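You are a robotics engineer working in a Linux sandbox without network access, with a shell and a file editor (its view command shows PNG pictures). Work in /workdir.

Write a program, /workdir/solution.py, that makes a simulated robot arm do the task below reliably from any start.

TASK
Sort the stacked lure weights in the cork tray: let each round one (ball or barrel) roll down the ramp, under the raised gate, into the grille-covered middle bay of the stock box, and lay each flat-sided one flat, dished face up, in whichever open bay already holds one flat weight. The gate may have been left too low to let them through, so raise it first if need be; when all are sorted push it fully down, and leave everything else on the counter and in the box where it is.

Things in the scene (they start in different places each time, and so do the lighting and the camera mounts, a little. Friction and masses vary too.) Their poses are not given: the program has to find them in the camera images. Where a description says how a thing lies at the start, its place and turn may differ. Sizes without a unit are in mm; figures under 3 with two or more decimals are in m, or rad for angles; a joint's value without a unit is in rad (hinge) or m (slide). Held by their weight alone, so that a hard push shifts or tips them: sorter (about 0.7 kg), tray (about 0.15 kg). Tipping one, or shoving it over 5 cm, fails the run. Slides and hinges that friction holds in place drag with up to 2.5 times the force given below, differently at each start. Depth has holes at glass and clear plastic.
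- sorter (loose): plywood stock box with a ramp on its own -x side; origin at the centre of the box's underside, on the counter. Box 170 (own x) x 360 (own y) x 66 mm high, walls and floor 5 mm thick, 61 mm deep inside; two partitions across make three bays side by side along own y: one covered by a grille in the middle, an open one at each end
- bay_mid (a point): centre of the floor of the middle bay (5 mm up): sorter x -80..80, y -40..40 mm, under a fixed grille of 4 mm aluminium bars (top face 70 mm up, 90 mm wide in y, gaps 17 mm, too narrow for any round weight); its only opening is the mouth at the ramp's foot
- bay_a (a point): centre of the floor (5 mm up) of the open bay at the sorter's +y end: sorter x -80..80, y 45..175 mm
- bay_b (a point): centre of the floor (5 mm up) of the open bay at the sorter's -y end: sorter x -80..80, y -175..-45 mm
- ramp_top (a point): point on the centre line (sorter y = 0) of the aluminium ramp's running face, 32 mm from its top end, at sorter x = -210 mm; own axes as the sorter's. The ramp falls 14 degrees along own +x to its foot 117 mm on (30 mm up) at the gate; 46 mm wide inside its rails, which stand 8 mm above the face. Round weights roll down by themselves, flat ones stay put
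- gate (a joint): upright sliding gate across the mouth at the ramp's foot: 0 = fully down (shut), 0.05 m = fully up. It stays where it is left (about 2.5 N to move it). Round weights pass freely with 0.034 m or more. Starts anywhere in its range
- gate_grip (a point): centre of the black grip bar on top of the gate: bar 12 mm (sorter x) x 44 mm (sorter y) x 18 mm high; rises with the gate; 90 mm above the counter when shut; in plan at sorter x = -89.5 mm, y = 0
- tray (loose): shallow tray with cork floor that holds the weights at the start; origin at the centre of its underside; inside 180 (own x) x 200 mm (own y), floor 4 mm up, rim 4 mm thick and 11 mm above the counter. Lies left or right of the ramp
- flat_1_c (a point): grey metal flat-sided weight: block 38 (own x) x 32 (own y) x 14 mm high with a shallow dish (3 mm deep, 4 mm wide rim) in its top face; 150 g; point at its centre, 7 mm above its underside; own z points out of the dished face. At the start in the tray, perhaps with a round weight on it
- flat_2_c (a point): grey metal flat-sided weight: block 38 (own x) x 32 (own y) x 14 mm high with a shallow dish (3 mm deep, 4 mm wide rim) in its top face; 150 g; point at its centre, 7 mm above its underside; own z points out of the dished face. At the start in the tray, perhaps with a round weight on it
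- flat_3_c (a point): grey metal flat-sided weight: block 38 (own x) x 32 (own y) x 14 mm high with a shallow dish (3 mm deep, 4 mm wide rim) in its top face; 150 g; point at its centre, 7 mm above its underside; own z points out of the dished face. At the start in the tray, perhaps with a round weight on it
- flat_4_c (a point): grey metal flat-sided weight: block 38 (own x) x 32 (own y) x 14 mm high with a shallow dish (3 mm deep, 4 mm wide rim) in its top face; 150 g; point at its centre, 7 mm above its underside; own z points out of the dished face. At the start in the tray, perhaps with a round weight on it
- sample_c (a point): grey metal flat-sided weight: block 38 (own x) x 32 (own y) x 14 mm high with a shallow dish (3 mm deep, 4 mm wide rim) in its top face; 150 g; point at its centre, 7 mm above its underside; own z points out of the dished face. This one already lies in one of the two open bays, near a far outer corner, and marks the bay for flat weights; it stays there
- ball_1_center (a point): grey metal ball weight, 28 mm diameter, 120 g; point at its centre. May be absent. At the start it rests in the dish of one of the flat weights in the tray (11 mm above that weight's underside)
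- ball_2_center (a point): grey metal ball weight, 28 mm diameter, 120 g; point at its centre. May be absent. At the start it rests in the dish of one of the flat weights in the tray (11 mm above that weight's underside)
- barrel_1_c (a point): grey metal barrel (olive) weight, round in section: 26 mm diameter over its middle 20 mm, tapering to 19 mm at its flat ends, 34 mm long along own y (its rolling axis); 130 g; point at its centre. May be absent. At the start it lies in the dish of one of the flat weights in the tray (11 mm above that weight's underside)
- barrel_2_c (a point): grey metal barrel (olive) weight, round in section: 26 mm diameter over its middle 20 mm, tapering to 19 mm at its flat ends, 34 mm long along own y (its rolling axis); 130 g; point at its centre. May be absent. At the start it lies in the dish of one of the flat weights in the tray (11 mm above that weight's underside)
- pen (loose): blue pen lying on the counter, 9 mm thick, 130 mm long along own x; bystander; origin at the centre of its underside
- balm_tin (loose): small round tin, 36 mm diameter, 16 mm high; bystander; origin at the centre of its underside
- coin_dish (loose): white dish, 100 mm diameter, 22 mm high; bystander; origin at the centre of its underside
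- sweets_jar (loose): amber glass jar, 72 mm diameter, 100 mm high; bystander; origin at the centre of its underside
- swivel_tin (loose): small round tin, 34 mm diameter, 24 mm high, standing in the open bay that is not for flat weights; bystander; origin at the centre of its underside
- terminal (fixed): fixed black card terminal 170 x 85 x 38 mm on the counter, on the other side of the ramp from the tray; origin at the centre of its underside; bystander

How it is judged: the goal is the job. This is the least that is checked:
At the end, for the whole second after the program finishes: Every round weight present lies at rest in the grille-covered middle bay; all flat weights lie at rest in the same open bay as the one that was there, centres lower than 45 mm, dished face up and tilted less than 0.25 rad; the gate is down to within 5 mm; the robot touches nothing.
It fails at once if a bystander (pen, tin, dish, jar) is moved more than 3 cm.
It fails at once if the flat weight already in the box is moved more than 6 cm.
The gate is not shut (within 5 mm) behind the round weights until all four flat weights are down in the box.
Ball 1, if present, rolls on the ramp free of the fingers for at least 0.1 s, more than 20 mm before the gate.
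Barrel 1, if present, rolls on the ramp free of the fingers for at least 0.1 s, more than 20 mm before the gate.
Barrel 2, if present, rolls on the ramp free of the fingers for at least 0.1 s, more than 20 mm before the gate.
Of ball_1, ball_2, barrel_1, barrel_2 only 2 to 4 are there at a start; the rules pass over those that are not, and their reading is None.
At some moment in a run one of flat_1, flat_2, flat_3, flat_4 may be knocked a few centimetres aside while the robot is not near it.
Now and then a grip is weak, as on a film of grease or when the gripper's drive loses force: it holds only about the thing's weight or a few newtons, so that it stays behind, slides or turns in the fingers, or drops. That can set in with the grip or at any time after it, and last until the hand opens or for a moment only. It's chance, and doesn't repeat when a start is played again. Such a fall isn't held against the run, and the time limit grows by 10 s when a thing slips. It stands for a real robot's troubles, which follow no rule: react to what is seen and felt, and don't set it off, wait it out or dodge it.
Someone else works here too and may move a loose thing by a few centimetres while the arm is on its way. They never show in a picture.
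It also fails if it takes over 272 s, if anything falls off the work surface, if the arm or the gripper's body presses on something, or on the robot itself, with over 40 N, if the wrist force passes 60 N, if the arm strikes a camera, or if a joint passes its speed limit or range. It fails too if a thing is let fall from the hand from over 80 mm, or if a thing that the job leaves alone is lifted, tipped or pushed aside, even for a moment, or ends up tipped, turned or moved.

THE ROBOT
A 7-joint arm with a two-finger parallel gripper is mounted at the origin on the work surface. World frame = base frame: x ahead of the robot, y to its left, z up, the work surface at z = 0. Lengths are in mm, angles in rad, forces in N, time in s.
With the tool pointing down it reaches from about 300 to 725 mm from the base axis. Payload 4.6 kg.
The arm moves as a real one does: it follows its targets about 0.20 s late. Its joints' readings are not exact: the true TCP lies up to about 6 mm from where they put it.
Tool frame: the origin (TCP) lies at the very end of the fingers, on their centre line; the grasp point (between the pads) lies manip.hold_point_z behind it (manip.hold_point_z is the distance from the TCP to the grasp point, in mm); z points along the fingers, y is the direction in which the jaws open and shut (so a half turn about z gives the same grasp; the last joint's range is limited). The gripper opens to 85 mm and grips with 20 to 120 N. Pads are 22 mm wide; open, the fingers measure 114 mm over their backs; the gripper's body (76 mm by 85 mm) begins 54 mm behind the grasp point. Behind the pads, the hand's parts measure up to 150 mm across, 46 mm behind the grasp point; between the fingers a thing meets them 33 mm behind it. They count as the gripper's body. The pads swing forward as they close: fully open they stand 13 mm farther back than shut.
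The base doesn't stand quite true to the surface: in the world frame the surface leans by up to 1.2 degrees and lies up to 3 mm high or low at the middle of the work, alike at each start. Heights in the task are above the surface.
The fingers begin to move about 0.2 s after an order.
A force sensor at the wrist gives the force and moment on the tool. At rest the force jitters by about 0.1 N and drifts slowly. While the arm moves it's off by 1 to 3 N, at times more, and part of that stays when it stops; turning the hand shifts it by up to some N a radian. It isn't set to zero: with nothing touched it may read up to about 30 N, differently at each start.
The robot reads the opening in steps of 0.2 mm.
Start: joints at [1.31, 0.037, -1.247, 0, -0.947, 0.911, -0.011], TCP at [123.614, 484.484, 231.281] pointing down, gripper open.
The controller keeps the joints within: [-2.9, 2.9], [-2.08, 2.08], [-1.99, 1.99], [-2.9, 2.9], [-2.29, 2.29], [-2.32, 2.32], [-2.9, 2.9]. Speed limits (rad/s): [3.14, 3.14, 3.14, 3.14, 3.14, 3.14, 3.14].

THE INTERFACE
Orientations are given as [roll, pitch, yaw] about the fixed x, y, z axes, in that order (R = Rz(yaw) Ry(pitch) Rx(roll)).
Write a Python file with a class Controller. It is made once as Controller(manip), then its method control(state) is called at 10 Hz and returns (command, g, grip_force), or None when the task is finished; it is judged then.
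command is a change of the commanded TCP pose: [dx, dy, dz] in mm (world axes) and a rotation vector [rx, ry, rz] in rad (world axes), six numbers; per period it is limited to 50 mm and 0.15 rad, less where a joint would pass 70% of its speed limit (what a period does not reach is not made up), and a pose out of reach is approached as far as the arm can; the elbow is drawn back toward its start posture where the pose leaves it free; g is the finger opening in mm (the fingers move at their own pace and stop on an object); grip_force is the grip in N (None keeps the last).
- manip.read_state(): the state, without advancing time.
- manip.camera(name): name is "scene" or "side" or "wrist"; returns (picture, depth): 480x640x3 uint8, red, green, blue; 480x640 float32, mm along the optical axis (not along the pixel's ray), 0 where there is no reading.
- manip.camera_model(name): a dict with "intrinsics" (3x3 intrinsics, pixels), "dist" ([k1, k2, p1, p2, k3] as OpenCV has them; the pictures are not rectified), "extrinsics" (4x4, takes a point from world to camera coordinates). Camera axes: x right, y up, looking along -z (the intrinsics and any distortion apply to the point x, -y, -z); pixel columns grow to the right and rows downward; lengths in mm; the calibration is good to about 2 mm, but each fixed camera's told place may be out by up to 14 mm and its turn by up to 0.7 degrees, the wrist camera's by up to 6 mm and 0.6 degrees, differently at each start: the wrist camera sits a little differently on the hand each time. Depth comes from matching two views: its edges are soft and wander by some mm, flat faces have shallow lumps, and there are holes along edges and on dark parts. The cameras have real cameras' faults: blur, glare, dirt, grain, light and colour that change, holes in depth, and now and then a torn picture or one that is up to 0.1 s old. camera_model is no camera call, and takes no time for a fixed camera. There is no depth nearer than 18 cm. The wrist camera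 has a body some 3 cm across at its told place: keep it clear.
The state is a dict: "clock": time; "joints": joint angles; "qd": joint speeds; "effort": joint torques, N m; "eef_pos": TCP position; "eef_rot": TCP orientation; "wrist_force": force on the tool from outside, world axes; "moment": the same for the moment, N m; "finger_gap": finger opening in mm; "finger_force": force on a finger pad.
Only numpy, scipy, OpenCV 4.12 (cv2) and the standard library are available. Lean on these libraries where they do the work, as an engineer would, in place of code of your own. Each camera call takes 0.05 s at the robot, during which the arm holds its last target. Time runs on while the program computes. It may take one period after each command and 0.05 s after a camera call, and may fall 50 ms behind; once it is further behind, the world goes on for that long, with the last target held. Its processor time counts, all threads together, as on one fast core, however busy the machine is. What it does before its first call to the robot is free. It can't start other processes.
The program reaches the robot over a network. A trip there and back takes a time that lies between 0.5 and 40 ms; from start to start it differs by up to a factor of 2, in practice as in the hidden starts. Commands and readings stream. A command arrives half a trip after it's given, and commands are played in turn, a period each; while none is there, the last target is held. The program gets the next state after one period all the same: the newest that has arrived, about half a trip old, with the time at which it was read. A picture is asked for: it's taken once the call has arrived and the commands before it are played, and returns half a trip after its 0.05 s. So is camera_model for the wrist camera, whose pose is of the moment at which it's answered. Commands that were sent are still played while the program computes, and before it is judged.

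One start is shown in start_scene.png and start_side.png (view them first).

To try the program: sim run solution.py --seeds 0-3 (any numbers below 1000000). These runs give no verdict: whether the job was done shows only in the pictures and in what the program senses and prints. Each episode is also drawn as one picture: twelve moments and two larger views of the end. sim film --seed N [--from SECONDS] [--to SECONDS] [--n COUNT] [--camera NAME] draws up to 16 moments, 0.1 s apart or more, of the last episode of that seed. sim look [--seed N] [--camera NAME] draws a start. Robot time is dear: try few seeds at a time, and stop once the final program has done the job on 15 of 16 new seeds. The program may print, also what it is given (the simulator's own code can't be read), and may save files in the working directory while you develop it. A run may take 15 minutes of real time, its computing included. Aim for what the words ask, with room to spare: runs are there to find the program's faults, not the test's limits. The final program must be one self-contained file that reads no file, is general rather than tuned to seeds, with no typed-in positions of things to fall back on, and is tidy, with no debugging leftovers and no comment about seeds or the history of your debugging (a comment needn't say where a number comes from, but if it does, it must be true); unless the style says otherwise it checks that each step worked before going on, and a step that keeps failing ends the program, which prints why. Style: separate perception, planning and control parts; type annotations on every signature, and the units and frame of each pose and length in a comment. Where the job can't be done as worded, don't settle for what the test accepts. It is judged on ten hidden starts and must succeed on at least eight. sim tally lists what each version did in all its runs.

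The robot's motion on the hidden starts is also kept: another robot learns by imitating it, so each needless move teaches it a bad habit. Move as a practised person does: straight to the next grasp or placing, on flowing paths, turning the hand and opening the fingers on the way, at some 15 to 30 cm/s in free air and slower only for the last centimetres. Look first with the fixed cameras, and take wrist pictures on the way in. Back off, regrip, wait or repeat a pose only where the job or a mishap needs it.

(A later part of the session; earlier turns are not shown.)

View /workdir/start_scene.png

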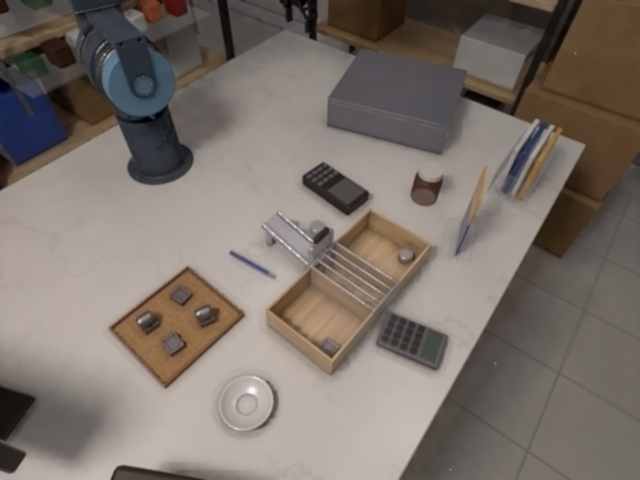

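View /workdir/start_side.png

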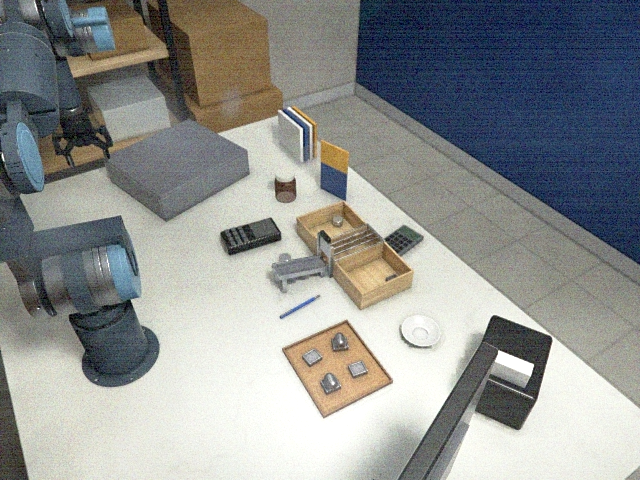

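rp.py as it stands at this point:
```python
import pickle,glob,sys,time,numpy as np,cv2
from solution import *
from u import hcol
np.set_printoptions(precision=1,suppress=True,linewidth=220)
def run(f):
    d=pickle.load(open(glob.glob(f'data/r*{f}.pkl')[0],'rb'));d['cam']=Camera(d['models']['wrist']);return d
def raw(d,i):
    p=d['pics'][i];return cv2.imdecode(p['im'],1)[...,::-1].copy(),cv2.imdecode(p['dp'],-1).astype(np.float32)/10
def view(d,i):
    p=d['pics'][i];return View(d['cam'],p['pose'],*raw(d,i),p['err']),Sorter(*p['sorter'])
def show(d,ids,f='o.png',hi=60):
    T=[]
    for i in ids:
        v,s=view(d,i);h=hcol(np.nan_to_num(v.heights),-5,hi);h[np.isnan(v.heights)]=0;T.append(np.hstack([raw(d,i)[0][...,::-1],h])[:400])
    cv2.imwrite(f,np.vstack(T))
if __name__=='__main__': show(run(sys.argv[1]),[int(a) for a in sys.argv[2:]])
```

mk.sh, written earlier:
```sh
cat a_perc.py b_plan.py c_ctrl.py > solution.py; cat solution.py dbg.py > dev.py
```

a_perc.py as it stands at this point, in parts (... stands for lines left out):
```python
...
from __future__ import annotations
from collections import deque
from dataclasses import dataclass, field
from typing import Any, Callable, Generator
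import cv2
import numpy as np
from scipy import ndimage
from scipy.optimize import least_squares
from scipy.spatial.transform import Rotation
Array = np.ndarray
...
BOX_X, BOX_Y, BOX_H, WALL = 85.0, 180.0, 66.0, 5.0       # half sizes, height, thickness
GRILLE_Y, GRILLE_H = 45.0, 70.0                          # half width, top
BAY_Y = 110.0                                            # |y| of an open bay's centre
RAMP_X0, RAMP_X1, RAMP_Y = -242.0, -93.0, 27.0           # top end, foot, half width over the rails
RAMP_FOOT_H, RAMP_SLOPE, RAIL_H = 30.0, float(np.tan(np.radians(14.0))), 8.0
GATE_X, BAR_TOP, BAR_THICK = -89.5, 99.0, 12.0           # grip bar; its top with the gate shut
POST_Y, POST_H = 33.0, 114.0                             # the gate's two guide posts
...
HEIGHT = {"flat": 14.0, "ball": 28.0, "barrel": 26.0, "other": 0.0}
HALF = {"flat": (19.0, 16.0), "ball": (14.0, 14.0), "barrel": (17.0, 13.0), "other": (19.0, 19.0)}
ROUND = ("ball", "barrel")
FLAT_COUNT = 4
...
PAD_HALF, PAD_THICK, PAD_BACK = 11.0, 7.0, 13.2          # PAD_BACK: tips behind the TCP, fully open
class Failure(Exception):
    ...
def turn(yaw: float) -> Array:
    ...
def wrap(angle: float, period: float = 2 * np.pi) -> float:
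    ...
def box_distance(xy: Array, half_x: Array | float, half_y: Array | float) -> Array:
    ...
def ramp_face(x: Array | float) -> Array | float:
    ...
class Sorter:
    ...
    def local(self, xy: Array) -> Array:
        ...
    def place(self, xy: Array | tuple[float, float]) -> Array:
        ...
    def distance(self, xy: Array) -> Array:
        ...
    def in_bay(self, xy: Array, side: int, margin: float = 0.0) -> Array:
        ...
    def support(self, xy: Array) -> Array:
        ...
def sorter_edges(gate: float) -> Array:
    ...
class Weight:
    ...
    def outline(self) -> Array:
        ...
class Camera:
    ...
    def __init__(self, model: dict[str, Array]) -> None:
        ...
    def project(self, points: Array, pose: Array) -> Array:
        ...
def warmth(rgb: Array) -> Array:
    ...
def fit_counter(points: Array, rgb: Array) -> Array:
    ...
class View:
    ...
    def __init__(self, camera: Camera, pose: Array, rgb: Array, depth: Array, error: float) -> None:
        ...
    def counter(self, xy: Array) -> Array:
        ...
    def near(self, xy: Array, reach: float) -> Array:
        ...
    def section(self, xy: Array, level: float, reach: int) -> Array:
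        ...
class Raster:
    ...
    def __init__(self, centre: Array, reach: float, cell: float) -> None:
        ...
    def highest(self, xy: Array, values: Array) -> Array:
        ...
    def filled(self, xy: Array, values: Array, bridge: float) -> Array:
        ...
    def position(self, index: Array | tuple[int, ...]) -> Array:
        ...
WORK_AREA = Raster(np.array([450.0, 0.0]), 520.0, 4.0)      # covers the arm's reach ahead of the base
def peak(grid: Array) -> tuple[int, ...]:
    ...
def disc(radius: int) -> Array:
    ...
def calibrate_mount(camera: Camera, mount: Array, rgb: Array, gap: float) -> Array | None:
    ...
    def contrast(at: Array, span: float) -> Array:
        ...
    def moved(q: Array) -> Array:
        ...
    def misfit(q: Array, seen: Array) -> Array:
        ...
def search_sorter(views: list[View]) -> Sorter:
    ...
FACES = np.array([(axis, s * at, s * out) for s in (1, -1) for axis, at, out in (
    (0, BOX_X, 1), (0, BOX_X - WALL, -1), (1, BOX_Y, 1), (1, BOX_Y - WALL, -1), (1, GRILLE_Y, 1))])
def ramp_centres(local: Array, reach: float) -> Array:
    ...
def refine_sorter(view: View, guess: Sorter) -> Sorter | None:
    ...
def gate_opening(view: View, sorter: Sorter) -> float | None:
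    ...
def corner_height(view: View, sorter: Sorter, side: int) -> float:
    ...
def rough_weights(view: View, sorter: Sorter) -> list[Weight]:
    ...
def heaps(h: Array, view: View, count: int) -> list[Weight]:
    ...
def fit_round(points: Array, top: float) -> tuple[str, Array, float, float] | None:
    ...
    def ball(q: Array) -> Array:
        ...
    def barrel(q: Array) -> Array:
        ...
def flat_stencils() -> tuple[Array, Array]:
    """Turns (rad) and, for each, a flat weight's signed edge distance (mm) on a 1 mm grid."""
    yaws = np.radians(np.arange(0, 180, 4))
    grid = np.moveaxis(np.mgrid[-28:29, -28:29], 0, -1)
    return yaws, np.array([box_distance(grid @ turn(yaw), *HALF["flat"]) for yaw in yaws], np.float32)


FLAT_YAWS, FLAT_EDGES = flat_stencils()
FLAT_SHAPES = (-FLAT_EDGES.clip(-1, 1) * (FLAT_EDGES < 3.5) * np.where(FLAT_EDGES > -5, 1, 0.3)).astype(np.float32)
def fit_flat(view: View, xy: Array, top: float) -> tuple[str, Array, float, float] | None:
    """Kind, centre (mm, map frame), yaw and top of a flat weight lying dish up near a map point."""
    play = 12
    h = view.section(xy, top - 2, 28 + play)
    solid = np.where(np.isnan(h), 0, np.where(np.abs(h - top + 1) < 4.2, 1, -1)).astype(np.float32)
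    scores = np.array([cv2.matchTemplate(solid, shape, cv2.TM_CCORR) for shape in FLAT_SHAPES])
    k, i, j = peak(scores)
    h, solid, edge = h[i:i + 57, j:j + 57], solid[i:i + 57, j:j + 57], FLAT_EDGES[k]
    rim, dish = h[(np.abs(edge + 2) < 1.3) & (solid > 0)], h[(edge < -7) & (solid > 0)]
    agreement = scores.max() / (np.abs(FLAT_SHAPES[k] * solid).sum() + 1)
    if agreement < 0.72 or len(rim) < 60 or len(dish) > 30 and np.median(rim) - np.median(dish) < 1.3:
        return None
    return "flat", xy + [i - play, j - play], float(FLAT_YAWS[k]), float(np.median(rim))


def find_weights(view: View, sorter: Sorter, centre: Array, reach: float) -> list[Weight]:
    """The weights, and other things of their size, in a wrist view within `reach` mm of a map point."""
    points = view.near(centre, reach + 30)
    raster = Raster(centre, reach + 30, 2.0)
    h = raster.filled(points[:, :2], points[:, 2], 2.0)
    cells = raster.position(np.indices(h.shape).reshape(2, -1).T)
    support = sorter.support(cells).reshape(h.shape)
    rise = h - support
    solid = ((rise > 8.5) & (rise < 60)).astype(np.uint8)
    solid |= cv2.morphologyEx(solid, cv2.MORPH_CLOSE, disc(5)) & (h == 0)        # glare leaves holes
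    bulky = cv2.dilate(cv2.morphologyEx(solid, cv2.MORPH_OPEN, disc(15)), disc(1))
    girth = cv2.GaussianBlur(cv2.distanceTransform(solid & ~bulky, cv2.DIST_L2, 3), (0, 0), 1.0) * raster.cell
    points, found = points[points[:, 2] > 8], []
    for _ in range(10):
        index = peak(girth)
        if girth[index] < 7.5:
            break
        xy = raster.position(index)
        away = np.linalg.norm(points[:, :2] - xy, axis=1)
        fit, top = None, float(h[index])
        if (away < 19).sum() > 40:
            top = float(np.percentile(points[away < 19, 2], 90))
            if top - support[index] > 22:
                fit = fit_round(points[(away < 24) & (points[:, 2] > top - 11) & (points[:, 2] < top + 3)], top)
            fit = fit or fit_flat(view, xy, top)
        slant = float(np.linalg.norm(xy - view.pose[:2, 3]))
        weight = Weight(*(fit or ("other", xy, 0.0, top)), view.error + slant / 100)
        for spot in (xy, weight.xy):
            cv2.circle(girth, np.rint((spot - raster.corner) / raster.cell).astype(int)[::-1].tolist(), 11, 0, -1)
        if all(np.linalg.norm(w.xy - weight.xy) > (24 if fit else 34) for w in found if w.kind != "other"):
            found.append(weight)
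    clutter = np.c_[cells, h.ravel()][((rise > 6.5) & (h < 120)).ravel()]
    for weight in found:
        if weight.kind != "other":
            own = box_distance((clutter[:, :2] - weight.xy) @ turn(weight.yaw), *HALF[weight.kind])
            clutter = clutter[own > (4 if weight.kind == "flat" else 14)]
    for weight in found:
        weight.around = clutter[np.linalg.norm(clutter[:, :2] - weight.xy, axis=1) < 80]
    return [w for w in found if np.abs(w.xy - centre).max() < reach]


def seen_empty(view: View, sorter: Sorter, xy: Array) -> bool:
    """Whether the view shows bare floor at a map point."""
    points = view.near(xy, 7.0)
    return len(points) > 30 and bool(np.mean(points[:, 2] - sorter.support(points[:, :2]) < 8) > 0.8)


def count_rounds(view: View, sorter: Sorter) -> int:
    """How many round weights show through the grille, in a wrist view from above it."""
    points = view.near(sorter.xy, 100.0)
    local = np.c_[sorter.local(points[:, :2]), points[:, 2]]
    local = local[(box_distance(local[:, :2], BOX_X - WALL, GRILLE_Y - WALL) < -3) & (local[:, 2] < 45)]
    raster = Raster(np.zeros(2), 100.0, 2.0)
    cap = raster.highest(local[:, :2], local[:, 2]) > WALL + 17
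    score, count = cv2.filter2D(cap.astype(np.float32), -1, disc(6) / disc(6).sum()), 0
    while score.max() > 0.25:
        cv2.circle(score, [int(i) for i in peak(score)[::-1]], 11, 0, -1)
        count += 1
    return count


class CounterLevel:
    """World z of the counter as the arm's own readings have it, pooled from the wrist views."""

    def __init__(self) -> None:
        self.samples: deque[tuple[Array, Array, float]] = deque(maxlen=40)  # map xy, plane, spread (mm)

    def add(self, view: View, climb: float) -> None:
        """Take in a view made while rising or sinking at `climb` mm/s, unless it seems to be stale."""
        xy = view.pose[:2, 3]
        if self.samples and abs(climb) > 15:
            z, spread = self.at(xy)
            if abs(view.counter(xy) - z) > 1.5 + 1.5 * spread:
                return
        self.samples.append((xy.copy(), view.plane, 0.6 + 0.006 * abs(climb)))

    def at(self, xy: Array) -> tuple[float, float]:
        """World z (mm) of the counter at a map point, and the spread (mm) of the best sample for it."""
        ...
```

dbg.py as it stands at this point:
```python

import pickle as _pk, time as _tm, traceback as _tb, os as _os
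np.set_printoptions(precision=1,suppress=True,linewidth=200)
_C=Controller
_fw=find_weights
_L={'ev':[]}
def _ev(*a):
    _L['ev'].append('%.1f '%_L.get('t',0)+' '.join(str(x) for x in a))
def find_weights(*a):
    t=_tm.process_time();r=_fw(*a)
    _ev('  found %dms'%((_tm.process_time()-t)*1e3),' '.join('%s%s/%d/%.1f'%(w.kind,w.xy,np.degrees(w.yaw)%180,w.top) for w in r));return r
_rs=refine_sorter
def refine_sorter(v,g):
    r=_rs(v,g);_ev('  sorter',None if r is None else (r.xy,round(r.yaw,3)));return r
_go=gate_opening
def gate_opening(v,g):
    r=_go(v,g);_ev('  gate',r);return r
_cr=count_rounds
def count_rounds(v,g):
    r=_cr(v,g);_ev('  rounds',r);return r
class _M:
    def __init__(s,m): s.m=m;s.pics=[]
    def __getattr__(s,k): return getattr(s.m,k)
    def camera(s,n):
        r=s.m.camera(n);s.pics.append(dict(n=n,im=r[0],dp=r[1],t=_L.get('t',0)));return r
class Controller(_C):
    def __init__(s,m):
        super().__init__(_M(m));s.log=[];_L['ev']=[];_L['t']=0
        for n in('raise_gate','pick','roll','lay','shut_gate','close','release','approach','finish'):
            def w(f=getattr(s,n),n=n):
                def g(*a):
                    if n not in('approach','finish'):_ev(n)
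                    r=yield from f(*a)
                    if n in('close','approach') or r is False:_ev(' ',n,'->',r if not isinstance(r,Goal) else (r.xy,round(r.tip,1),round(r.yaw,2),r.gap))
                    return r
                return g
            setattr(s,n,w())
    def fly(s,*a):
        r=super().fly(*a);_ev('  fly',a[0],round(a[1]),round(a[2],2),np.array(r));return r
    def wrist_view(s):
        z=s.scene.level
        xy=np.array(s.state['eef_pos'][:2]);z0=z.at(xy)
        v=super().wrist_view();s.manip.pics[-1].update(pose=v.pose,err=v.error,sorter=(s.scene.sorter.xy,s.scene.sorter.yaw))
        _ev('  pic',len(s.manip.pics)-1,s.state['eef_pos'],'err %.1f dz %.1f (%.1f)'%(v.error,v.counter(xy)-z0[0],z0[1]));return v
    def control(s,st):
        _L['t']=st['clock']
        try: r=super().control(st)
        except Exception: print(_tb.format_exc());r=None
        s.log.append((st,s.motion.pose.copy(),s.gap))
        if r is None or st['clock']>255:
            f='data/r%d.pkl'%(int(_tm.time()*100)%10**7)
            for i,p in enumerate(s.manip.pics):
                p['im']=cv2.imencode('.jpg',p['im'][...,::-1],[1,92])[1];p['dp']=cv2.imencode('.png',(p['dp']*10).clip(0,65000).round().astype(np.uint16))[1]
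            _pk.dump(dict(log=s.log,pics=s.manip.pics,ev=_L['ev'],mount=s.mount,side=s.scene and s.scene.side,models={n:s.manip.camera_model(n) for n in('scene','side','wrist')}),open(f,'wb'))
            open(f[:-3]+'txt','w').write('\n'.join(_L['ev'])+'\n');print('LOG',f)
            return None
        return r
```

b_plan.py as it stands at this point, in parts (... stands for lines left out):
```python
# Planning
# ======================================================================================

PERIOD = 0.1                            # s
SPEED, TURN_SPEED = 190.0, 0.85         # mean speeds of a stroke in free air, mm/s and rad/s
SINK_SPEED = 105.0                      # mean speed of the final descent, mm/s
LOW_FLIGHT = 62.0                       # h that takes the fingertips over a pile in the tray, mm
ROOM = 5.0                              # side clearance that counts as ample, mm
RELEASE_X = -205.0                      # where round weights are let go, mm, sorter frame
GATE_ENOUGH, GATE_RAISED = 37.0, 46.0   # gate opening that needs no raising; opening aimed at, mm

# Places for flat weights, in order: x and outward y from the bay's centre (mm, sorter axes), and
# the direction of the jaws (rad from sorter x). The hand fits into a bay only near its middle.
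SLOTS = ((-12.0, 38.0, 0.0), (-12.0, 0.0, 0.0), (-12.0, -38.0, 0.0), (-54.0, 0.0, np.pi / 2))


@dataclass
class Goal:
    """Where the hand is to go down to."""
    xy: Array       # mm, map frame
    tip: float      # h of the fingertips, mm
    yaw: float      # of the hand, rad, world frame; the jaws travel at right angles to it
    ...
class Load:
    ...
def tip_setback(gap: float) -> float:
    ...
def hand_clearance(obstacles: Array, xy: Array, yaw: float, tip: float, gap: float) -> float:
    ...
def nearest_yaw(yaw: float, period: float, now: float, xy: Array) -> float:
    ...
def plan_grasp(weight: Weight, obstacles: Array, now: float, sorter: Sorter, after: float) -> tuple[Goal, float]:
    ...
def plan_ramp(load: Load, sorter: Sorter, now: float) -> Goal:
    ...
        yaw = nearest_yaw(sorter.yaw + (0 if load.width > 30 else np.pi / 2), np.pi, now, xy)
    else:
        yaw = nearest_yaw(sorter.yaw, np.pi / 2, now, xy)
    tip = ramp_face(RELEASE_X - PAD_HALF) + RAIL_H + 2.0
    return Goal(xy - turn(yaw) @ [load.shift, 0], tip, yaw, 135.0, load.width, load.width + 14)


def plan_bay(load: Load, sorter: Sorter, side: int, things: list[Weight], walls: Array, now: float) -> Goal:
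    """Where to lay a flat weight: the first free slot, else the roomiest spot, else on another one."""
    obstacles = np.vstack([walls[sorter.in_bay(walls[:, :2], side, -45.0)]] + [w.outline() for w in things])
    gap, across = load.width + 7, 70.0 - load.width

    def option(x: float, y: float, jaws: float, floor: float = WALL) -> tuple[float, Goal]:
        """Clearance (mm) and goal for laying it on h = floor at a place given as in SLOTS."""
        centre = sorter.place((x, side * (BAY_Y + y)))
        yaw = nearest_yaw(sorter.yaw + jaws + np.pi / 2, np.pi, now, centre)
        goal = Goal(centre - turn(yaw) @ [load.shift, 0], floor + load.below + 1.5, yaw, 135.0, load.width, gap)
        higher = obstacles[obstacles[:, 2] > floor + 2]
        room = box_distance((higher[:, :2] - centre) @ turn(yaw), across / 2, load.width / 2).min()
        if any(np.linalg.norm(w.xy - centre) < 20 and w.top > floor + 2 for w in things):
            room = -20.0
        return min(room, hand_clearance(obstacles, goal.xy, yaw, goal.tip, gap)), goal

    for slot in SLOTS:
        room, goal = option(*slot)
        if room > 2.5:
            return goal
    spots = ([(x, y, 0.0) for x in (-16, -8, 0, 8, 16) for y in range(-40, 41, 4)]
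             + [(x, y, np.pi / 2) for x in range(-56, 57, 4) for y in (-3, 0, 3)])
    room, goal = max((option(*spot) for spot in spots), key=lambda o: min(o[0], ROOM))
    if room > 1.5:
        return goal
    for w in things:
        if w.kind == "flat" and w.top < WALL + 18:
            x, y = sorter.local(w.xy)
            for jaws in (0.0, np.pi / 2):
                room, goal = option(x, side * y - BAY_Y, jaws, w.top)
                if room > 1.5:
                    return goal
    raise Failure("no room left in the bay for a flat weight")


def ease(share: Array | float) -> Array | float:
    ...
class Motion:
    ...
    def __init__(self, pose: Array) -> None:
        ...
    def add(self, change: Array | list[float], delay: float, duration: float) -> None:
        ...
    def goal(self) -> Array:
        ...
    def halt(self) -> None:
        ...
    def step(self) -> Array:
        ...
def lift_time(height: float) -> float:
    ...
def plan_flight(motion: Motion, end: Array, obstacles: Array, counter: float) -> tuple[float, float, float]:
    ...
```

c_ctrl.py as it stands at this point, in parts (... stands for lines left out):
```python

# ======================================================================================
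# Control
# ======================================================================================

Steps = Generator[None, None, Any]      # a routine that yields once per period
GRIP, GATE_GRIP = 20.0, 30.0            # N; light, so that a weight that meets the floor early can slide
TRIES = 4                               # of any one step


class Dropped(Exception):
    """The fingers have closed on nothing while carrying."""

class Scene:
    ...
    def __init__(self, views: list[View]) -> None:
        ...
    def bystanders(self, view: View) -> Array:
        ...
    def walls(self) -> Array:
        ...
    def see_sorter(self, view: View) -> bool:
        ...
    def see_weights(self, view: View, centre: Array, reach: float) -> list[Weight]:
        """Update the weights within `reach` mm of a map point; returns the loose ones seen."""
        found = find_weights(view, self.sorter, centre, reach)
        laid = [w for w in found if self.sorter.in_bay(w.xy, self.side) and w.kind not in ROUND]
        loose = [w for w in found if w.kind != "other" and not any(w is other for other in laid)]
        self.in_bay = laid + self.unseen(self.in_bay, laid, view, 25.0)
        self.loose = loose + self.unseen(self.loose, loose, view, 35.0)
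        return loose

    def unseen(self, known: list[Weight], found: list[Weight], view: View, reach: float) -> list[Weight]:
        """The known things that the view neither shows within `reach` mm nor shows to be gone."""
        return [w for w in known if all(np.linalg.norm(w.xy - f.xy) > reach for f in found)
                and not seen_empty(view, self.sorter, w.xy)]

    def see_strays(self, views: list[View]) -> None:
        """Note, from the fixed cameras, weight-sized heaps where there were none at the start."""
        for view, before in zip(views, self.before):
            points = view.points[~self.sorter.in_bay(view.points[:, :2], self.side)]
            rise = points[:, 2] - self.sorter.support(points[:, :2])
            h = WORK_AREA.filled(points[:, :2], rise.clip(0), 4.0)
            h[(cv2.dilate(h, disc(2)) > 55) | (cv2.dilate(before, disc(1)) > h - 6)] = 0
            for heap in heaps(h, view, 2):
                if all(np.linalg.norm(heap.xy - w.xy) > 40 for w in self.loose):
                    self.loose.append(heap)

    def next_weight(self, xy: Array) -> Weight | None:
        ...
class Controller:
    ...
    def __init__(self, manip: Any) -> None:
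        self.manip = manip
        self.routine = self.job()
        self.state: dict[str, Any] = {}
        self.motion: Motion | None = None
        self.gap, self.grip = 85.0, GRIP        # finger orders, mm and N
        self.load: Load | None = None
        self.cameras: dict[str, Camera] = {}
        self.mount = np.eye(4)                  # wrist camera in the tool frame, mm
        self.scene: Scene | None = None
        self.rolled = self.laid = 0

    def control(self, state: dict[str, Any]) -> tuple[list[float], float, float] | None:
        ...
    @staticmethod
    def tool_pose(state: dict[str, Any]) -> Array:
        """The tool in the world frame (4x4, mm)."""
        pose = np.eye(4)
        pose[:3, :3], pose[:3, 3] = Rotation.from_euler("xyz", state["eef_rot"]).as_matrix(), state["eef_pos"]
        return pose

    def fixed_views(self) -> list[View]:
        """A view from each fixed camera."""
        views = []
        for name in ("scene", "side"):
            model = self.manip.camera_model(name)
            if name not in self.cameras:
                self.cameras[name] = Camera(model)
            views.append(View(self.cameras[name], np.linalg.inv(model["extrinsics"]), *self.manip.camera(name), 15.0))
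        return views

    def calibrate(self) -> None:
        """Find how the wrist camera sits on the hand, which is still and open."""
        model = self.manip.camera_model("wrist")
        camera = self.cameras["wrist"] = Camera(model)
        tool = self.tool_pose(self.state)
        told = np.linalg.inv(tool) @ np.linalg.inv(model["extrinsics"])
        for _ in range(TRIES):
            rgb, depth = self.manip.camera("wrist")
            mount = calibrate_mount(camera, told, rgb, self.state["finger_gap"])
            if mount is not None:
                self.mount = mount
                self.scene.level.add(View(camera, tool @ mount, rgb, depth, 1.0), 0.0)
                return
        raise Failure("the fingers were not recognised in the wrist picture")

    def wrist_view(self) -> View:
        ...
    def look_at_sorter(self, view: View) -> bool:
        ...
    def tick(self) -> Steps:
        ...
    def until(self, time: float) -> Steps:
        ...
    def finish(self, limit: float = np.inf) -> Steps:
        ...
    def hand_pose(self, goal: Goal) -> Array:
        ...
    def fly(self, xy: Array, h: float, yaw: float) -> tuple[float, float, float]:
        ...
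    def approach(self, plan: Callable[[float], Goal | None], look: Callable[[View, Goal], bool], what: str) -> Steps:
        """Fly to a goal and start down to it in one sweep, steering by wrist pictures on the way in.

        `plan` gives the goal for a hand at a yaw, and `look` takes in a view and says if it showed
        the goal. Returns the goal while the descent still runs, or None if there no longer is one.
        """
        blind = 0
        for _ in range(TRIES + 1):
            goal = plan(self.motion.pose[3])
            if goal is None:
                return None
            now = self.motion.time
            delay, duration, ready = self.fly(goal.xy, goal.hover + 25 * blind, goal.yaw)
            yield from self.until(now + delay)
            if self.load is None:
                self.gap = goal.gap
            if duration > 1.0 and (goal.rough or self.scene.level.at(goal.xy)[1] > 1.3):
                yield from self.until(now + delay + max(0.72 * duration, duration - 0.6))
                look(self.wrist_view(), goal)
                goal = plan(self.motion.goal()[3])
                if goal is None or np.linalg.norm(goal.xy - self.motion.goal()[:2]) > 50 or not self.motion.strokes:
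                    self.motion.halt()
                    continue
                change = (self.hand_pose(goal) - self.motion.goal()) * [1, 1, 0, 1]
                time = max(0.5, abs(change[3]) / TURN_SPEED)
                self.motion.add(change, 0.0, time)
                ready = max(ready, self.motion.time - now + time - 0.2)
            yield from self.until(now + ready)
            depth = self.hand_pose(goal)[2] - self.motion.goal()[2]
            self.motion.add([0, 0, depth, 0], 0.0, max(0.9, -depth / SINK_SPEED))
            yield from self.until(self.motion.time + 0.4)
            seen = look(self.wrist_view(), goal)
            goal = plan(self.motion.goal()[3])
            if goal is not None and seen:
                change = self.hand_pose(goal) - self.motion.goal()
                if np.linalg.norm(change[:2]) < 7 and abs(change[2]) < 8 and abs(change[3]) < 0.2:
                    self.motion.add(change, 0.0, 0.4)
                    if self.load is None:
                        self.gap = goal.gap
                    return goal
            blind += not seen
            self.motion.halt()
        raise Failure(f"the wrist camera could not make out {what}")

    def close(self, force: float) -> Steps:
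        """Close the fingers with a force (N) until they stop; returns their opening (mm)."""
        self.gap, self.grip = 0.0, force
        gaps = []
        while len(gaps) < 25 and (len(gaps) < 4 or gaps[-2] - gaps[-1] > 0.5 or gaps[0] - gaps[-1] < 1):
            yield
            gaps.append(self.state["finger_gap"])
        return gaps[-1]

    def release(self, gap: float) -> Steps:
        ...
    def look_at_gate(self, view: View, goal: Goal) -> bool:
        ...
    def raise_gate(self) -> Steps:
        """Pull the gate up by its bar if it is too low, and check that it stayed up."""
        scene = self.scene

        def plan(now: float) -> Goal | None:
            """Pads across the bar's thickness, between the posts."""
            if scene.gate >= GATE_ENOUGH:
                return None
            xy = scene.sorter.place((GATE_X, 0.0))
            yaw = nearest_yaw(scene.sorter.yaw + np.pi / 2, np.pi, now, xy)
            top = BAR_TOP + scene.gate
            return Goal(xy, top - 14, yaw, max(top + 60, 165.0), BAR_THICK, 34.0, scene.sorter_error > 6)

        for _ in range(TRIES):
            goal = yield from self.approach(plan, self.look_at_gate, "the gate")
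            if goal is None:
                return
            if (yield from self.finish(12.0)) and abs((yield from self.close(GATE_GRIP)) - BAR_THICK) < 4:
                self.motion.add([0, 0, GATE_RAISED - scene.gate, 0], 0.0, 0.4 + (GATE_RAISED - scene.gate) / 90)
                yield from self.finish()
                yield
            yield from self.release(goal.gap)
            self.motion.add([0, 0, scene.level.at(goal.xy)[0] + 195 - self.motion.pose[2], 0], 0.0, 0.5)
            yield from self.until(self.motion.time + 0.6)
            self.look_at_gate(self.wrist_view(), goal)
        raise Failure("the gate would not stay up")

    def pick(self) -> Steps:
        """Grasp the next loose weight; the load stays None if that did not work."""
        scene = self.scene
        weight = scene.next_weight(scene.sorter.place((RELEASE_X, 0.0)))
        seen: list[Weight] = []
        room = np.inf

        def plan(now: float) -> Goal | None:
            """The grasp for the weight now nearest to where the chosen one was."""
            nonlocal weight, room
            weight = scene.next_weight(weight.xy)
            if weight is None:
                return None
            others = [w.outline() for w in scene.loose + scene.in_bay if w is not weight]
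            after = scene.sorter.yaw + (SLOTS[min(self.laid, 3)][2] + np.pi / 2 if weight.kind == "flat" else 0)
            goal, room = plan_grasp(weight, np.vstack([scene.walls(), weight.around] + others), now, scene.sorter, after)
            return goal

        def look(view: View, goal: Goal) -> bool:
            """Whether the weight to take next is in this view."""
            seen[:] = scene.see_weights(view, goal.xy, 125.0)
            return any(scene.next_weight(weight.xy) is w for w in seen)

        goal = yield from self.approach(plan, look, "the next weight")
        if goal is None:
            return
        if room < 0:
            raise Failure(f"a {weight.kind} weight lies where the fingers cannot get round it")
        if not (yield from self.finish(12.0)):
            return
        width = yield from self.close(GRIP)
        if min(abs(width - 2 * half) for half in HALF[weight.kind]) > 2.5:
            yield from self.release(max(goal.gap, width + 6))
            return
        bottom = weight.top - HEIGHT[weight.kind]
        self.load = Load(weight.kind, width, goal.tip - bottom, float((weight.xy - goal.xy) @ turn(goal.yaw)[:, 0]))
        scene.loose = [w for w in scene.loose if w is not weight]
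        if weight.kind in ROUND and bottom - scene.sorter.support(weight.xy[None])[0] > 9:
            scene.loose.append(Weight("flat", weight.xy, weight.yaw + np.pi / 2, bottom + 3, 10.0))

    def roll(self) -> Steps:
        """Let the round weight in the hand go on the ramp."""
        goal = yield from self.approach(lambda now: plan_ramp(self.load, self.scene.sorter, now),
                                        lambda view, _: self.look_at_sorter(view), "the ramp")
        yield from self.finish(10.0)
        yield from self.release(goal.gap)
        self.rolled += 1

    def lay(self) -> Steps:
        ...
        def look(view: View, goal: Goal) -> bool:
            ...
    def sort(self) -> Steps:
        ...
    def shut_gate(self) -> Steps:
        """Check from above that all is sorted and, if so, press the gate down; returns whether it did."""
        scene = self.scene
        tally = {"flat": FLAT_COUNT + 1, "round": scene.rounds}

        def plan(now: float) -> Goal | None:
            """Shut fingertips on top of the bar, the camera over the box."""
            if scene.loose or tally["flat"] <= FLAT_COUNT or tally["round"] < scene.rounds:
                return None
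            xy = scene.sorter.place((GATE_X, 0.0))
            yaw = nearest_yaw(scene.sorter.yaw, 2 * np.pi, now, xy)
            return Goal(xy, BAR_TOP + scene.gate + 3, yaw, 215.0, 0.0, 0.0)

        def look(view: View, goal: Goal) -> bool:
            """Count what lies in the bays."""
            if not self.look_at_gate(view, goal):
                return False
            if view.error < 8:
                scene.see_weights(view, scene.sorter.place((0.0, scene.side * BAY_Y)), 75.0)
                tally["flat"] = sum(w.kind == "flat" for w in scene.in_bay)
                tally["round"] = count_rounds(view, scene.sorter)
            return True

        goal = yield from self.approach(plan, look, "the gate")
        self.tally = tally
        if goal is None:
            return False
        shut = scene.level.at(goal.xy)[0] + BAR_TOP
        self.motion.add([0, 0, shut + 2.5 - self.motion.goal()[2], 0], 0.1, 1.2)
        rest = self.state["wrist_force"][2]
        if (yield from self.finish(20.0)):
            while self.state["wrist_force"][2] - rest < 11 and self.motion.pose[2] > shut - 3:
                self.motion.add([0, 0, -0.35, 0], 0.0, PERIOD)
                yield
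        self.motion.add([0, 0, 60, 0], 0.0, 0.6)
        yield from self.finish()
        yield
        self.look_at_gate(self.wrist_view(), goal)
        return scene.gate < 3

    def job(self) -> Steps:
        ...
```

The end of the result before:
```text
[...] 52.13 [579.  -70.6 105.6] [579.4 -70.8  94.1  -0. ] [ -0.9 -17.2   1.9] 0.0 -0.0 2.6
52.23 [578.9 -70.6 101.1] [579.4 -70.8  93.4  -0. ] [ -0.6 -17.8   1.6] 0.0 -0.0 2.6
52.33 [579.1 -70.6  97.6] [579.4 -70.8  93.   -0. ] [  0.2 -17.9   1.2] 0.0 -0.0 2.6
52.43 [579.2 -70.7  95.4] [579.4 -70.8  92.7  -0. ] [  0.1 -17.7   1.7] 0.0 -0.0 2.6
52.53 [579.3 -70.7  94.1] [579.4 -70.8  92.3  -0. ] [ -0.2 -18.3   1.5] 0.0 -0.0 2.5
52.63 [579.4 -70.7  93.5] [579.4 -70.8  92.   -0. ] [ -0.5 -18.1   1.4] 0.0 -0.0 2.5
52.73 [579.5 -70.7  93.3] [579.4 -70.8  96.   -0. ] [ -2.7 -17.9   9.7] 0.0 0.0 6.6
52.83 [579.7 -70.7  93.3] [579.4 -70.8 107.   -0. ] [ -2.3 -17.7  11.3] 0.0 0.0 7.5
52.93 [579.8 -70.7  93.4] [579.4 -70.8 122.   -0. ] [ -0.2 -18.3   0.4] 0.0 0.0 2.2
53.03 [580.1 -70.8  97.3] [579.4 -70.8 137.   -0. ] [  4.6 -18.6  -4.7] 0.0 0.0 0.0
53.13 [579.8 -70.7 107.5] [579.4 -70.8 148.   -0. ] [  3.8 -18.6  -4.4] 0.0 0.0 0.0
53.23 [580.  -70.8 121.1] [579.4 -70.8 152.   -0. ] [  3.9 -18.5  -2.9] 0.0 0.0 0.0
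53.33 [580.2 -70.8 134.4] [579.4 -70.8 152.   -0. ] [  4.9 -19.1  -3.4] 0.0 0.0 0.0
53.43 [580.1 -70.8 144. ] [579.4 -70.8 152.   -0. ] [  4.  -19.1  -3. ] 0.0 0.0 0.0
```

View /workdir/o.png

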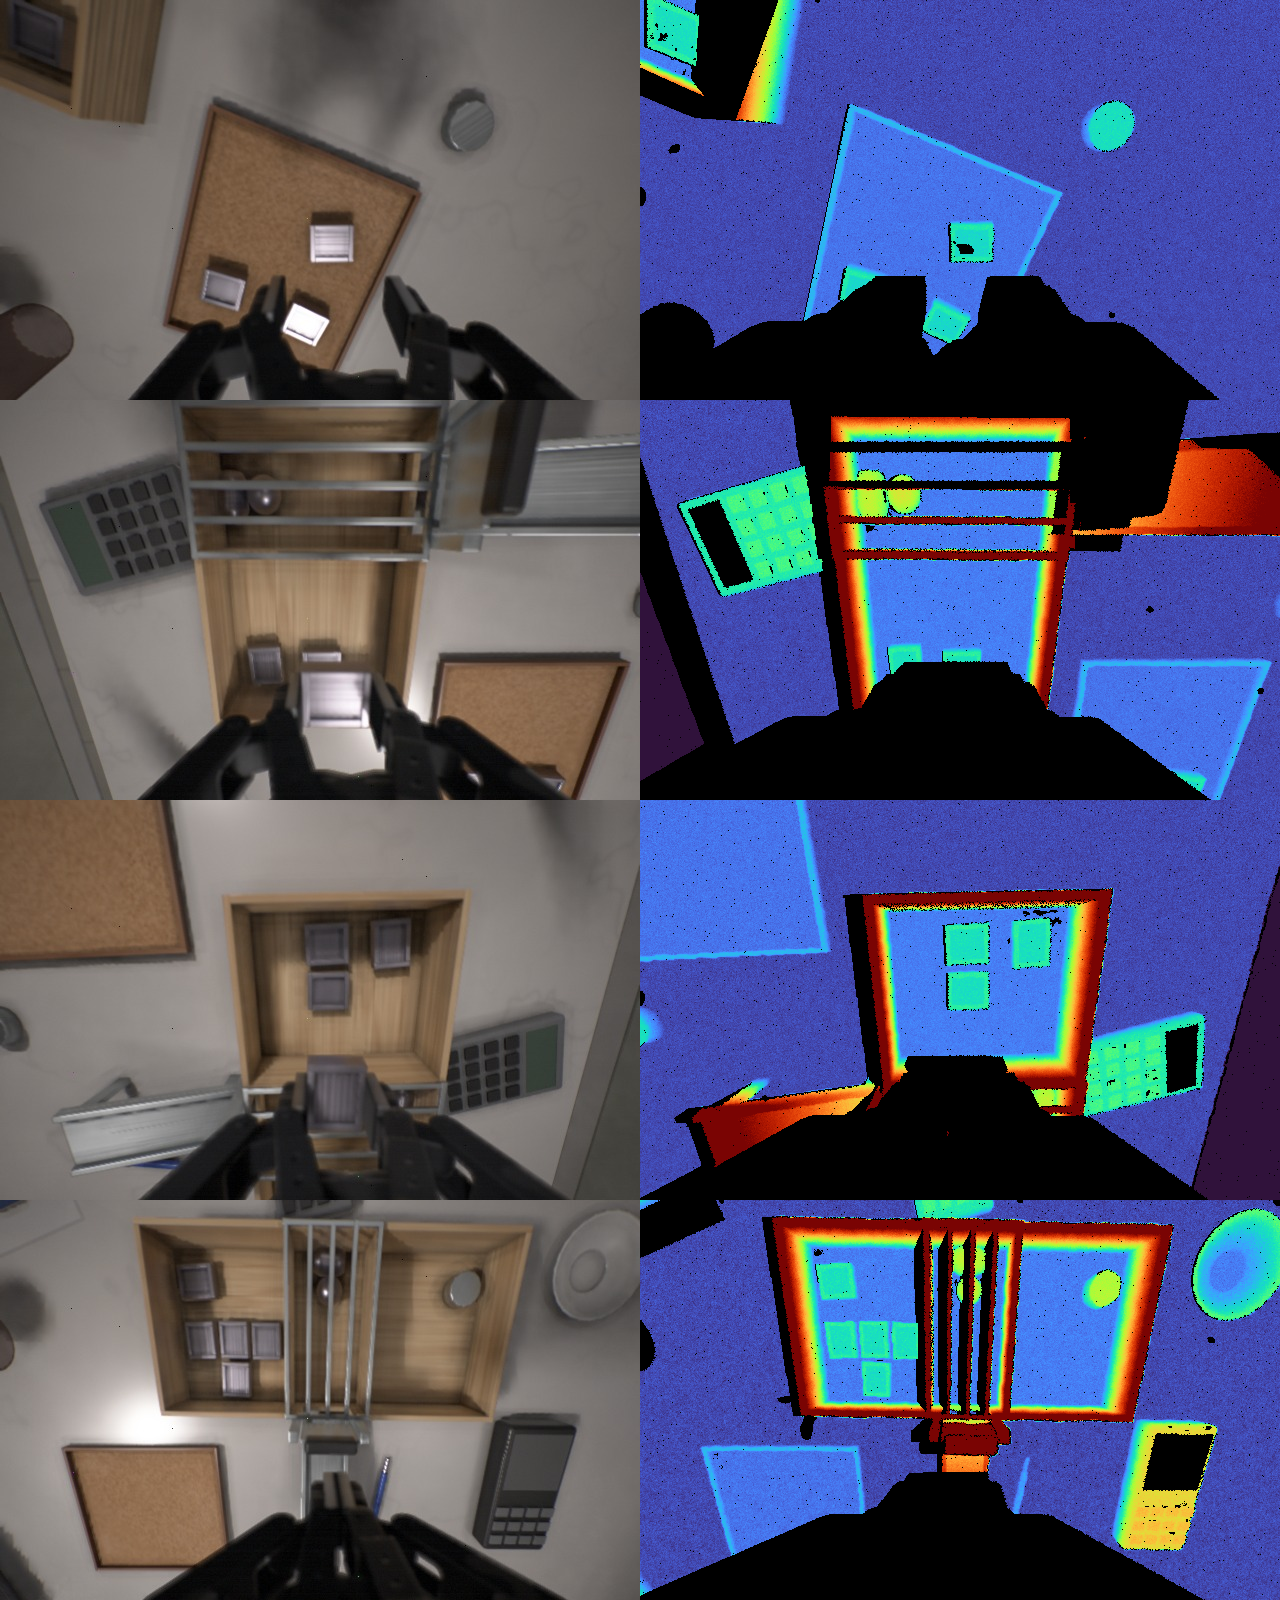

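```bash
cd /workdir; cat > ed.py <<'E'
def sub(f,a,b):
    s=open(f).read();assert s.count(a)==1,(f,a,s.count(a));open(f,'w').write(s.replace(a,b))
def between(f,a,z,b):
    s=open(f).read();i=s.index(a);j=s.index(z,i);open(f,'w').write(s[:i]+b+s[j:])
A,B,C='a_perc.py','b_plan.py','c_ctrl.py'
E
python3 - <<'E'
from ed import *
sub(A,'''    scores = np.array([cv2.matchTemplate(solid, shape, cv2.TM_CCORR) for shape in FLAT_SHAPES])
    k, i, j = peak(scores)
''','''    scores = {k: cv2.matchTemplate(solid, FLAT_SHAPES[k], cv2.TM_CCORR) for k in range(0, 60, 5)}
    coarse = max(scores, key=lambda k: scores[k].max())
    for k in (coarse + np.array([-2, -1, 1, 2, 28, 29, 31, 32])) % 60:
        scores[k] = cv2.matchTemplate(solid, FLAT_SHAPES[k], cv2.TM_CCORR)
    k = max(scores, key=lambda k: scores[k].max())
    i, j = peak(scores[k])
''')
sub(A,"agreement = scores.max()","agreement = scores[k].max()")
sub(A,"np.arange(0, 180, 4)","np.arange(0, 180, 3)")
sub(A,'''        slant = float(np.linalg.norm(xy - view.pose[:2, 3]))
        weight = Weight(*(fit or ("other", xy, 0.0, top)), view.error + slant / 100)
''','''        weight = Weight(*(fit or ("other", xy, 0.0, top)), view.error)
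        weight.error += float(np.linalg.norm(xy - view.pose[:2, 3])) / 100 + 8 * part_hidden(view, weight)
''')
sub(A,'''def find_weights(''','''def part_hidden(view: View, weight: Weight) -> bool:
    """Whether much of a weight's outline lacks depth, as beside the fingers."""
    h = view.section(weight.xy, weight.top - (2 if weight.kind == "flat" else 10), 28)
    return bool(np.isnan(h[np.abs(FLAT_EDGES[round(weight.yaw / FLAT_YAWS[1]) % 60] + 1) < 4]).mean() > 0.25)


def find_weights(''')
between(A,'def count_rounds','class CounterLevel','''def count_rounds(view: View, sorter: Sorter) -> int:
    """How many round weights show through the grille, in a wrist view from above it."""
    points = view.near(sorter.xy, 100.0)
    local = np.c_[sorter.local(points[:, :2]), points[:, 2]]
    local = local[(box_distance(local[:, :2], BOX_X - WALL, GRILLE_Y - WALL) < -3) & (local[:, 2] < 42)]
    raster = Raster(np.zeros(2), 100.0, 2.0)
    cap = (raster.filled(local[:, :2], local[:, 2], 2.0) > WALL + 16).astype(np.uint8)
    cap = cv2.morphologyEx(cap, cv2.MORPH_CLOSE, np.ones((1, 9)))       # across the bars' shadows
    score, count = cv2.filter2D(cap.astype(np.float32), -1, disc(6) / disc(6).sum()), 0
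    while score.max() > 0.33:
        cv2.circle(cap, [int(i) for i in peak(score)[::-1]], 8, 0, -1)
        score, count = cv2.filter2D(cap.astype(np.float32), -1, disc(6) / disc(6).sum()), count + 1
    return count


def stuck_on_ramp(view: View, sorter: Sorter) -> float | None:
    """Sorter x (mm) of something that lies on the ramp, as a fixed camera shows it; None if clear."""
    points = view.near(sorter.place((-165.0, 0.0)), 110.0)
    local = sorter.local(points[:, :2])
    rise = points[:, 2] - ramp_face(local[:, 0])
    x = local[(local[:, 0] > RAMP_X0) & (local[:, 0] < RAMP_X1 - 6) & (np.abs(local[:, 1]) < 17)
              & (rise > 13) & (rise < 31), 0]
    return float(np.median(x)) if len(x) > 35 else None


''')
between(B,'def plan_bay','def ease','''def plan_bay(load: Load, sorter: Sorter, side: int, things: list[Weight], walls: Array, now: float,
             chosen: Spot | None) -> tuple[Goal, Spot]:
    """Where to lay a flat weight, for a hand now at yaw `now`.

    That is the spot already chosen while it is free, else the first free slot, else the roomiest
    spot on the floor, else on top of another flat weight.
    """
    obstacles = np.vstack([walls[sorter.in_bay(walls[:, :2], side, -45.0)]] + [w.outline() for w in things])
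    gap, across = load.width + 7, 70.0 - load.width

    def option(spot: Spot) -> tuple[float, Goal, Spot]:
        """Clearance (mm) and goal for laying it at a spot."""
        x, y, jaws, floor = spot
        centre = sorter.place((x, side * (BAY_Y + y)))
        yaw = nearest_yaw(sorter.yaw + jaws + np.pi / 2, np.pi, now, centre)
        goal = Goal(centre - turn(yaw) @ [load.shift, 0], floor + load.below + 1.5, yaw, 135.0, load.width, gap)
        higher = obstacles[obstacles[:, 2] > floor + 2]
        room = box_distance((higher[:, :2] - centre) @ turn(yaw), across / 2, load.width / 2).min()
        if any(np.linalg.norm(w.xy - centre) < 20 and w.top > floor + 2 for w in things):
            room = -20.0
        return min(room, hand_clearance(obstacles, goal.xy, yaw, goal.tip, gap), ROOM), goal, spot

    groups = [([chosen] if chosen else [], 0.5)]        # spots, and the clearance they need
    groups += [([(x + d * np.sin(jaws), y + d * np.cos(jaws), jaws, WALL) for d in (0, 2, -2, 4, -4)], 2.0)
               for x, y, jaws in SLOTS]
    groups.append(([(x, y, 0.0, WALL) for x in range(-16, 17, 8) for y in range(-40, 41, 4)]
                   + [(x, y, np.pi / 2, WALL) for x in range(-56, 57, 4) for y in (0, -3, 3)], 1.5))
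    groups.append(([(sorter.local(w.xy)[0], side * sorter.local(w.xy)[1] - BAY_Y, jaws, w.top)
                    for w in things if w.kind == "flat" and w.top < WALL + 18 for jaws in (0.0, np.pi / 2)], 1.5))
    for spots, need in groups:
        room, goal, spot = max(map(option, spots), key=lambda o: o[0], default=(0.0, None, None))
        if room > need:
            return goal, spot
    raise Failure("no room left in the bay for a flat weight")


''')
sub(B,"ROOM = 5.0 ","ROOM = 4.0 ")
sub(B,'''(-54.0, 0.0, np.pi / 2))
''','''(-54.0, 0.0, np.pi / 2))
Spot = tuple[float, float, float, float]    # as a slot, and the h (mm) that the weight is laid on
''')
between(C,'        found = find_weights(view, self.sorter, centre, reach)','        laid = [w for w in found','''        found = [self.better(w) for w in find_weights(view, self.sorter, centre, reach)]
''')
sub(C,'''    def unseen(''','''    def better(self, new: Weight) -> Weight:
        """A sighting, or in its place an earlier and clearly better one that it bears out."""
        return next((w for w in self.loose + self.in_bay
                     if w.error + 4 < new.error and abs(w.top - new.top) < 5
                     and np.linalg.norm(w.xy - new.xy) < new.error), new)

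    def unseen(''')
sub(C,"GRIP, GATE_GRIP = 20.0, 30.0            # N; light, so that a weight that meets the floor early can slide",
"GRIP = 20.0                             # N; light, so that a weight that meets the floor early can slide\nGATE_GRIP = 70.0                        # N; firm, so that the gate's drag cannot tilt the box")
sub(C,"for half in HALF[weight.kind]) > 2.5","for half in HALF[weight.kind]) > 3.5")
sub(C,"if goal is not None and seen:","seen = seen and goal is not None and (blind > 0 or not goal.rough)\n            if seen:")
sub(C,'''        scene = self.scene

        def look(view: View, goal: Goal) -> bool:
            """Update the sorter and what''','''        scene = self.scene
        spot = None

        def plan(now: float) -> Goal:
            """The place for it, kept to once chosen."""
            nonlocal spot
            goal, spot = plan_bay(self.load, scene.sorter, scene.side, scene.in_bay, scene.walls(), now, spot)
            return goal

        def look(view: View, goal: Goal) -> bool:
            """Update the sorter and what''')
sub(C,'''self.approach(
            lambda now: plan_bay(self.load, scene.sorter, scene.side, scene.in_bay, scene.walls(), now), look, "the bay")''','''self.approach(plan, look, "the bay")''')
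between(C,'    def fixed_views','    def calibrate','''    def fixed_view(self, name: str) -> View:
        """A view from a fixed camera."""
        model = self.manip.camera_model(name)
        if name not in self.cameras:
            self.cameras[name] = Camera(model)
        return View(self.cameras[name], np.linalg.inv(model["extrinsics"]), *self.manip.camera(name), 15.0)

    def fixed_views(self) -> list[View]:
        """A view from each fixed camera, the sharper one first."""
        return [self.fixed_view("scene"), self.fixed_view("side")]

''')
sub(C,'''        while len(gaps) < 25 and (len(gaps) < 4 or gaps[-2] - gaps[-1] > 0.5 or gaps[0] - gaps[-1] < 1):
            yield
            gaps.append(self.state["finger_gap"])
        return gaps[-1]
''','''        while len(gaps) < 25 and (len(gaps) < 3 or gaps[-2] - gaps[-1] > 0.5 or gaps[0] - gaps[-1] < 1):
            yield
            gaps.append(self.state["finger_gap"])
            if self.ramp_used:          # the arm has to wait here anyway
                self.ramp_used = False
                self.scene.see_ramp(self.fixed_view("scene"))
        return gaps[-1]
''')
sub(C,"        self.rolled = self.laid = 0\n","        self.rolled = self.laid = 0\n        self.ramp_used = False                  # since it was last seen to be clear\n")
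sub(C,"        self.rolled += 1\n","        self.rolled += 1\n        self.ramp_used = True\n")
sub(C,'''    def see_strays(''','''    def see_ramp(self, view: View) -> None:
        """Note, from a fixed camera, a round weight that has stopped on the ramp."""
        x = stuck_on_ramp(view, refine_sorter(view, self.sorter) or self.sorter)
        if x is not None:
            print("A round weight seems to have stopped on the ramp.")
            self.loose.append(Weight("ball", self.sorter.place((x, 0.0)), 0.0, ramp_face(x) + 28, view.error))

    def see_strays(''')
sub(C,'''tally["round"] = count_rounds(view, scene.sorter)''','''tally["round"] = max(count_rounds(view, scene.sorter), self.rolled)''')
sub(C,"        self.tally = tally\n","")
sub(C,"return Goal(xy, top - 14, yaw","return Goal(xy, top - 15, yaw")
sub('dbg.py',"class _M:","""_sr=stuck_on_ramp
def stuck_on_ramp(v,g):
    r=_sr(v,g);_ev('  stuck',r);return r
class _M:""")
sub('dbg.py',"'%s%s/%d/%.1f'%(w.kind,w.xy,np.degrees(w.yaw)%180,w.top)","'%s%s/%d/%.1f/e%.0f'%(w.kind,w.xy,np.degrees(w.yaw)%180,w.top,w.error)")
E
sh mk.sh; OMP_NUM_THREADS=1 python3 - <<'E'
from rp import *
d=run('1544309')
for i in (6,7,9,10,12,14,15,16,17,18,19,20,21):
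    v,s=view(d,i);t=time.process_time()
    W=find_weights(v,s,np.array([445,180.]),125) if i in(6,7,9,10,12,14,16,19) else find_weights(v,s,s.place((0,110)),75)
    print(i,int((time.process_time()-t)*1e3),count_rounds(v,s),' '.join('%s%s/%d/%.1f/e%.0f'%(w.kind,w.xy,np.degrees(w.yaw)%180,w.top,w.error) for w in W))
E
sim run dev.py --seeds 0-3
```

```text
6 54 1 barrel[481.1 140.9]/99/40.6/e17 flat[488. 219.]/3/17.9/e17 flat[407. 143.]/18/17.6/e26 ball[403.1 225.6]/0/42.8/e18
7 40 0 barrel[481.4 140.3]/98/40.4/e2 flat[488. 218.]/3/18.0/e2 flat[408. 142.]/18/17.2/e10
9 66 0 flat[406. 141.]/21/17.8/e15 flat[488. 218.]/3/17.7/e15 flat[481. 140.]/9/17.8/e14 ball[402.9 224.6]/0/42.7/e23
10 73 0 flat[406. 140.]/21/17.9/e2 flat[481. 139.]/9/17.9/e2 flat[489. 217.]/3/18.0/e1 ball[403.1 224. ]/0/42.7/e2
12 60 0 flat[488. 217.]/3/17.7/e3 flat[405. 140.]/18/17.7/e3 flat[481. 139.]/9/17.7/e2
14 65 0 flat[402. 222.]/171/17.1/e4 flat[406. 141.]/21/17.9/e4 flat[493. 218.]/93/16.9/e12
15 23 3 flat[721.1  68.5]/87/18.5/e11
16 36 0 flat[488. 218.]/3/17.9/e3 flat[405. 225.]/171/17.4/e11
17 47 1 flat[719.2  72.8]/93/18.8/e3 flat[661.2  36.8]/177/18.9/e3 flat[662.2  75.8]/177/18.8/e2
18 54 5 flat[662.5  74.9]/3/18.8/e2 flat[661.5  35.9]/177/18.8/e2 flat[720.5  71.9]/93/18.9/e2
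19 20 0 flat[402. 225.]/171/17.8/e2
20 72 1 flat[719.9  72.9]/93/18.9/e3 flat[660.9  36.9]/177/18.8/e2 flat[617.9  38.9]/177/18.9/e2 flat[661.9  74.9]/0/18.8/e2
21 84 3 flat[662.6  74.8]/3/18.5/e3 flat[662.6  35.8]/177/18.8/e3 flat[720.6  71.8]/93/18.8/e3 flat[618.6  37.8]/174/18.9/e3 flat[659.6  -1.2]/177/18.6/e2
seed 0: ran (64.69 s, 1.25 s of it while the program computed)
  peaks (forces smoothed over 0.04 s; joint_speed as a share of its limit): {'wrist_N': 21.25, 'joint_speed': 0.49}; upsets: ['flat_1 knocked at 49.2 s']
  printed:
    A flat weight slipped from the fingers; looking for it.
    Done: 4 round and 4 flat weights sorted, gate shut.
    LOG data/r1568437.pkl
seed 1: ran (62.98 s, 1.37 s of it while the program computed)
  peaks (forces smoothed over 0.04 s; joint_speed as a share of its limit): {'wrist_N': 21.96, 'joint_speed': 0.41}; upsets: ['flat_3 knocked at 40.0 s']
  printed:
    Stopped: the wrist camera could not make out the next weight.
    LOG data/r1567053.pkl
seed 2: ran (70.79 s, 1.77 s of it while the program computed)
  peaks (forces smoothed over 0.04 s; joint_speed as a share of its limit): {'wrist_N': 24.79, 'joint_speed': 0.52}; upsets: ['flat_4 knocked at 54.8 s']
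  printed:
    A barrel weight slipped from the fingers; looking for it.
    Stopped: the wrist camera could not make out the next weight.
    LOG data/r1570518.pkl
seed 3: ran (70.17 s, 1.4 s of it while the program computed)
  peaks (forces smoothed over 0.04 s; joint_speed as a share of its limit): {'wrist_N': 46.24, 'joint_speed': 0.44}; upsets: ['flat_4 knocked at 33.3 s']
  printed:
    Done: 3 round and 4 flat weights sorted, gate shut.
    LOG data/r1568478.pkl
seed 0 drawn, picture: /workdir/pics/film_19_0.png
seed 1 drawn, picture: /workdir/pics/film_19_1.png
seed 2 drawn, picture: /workdir/pics/film_19_2.png
seed 3 drawn, picture: /workdir/pics/film_19_3.png
4 run
```

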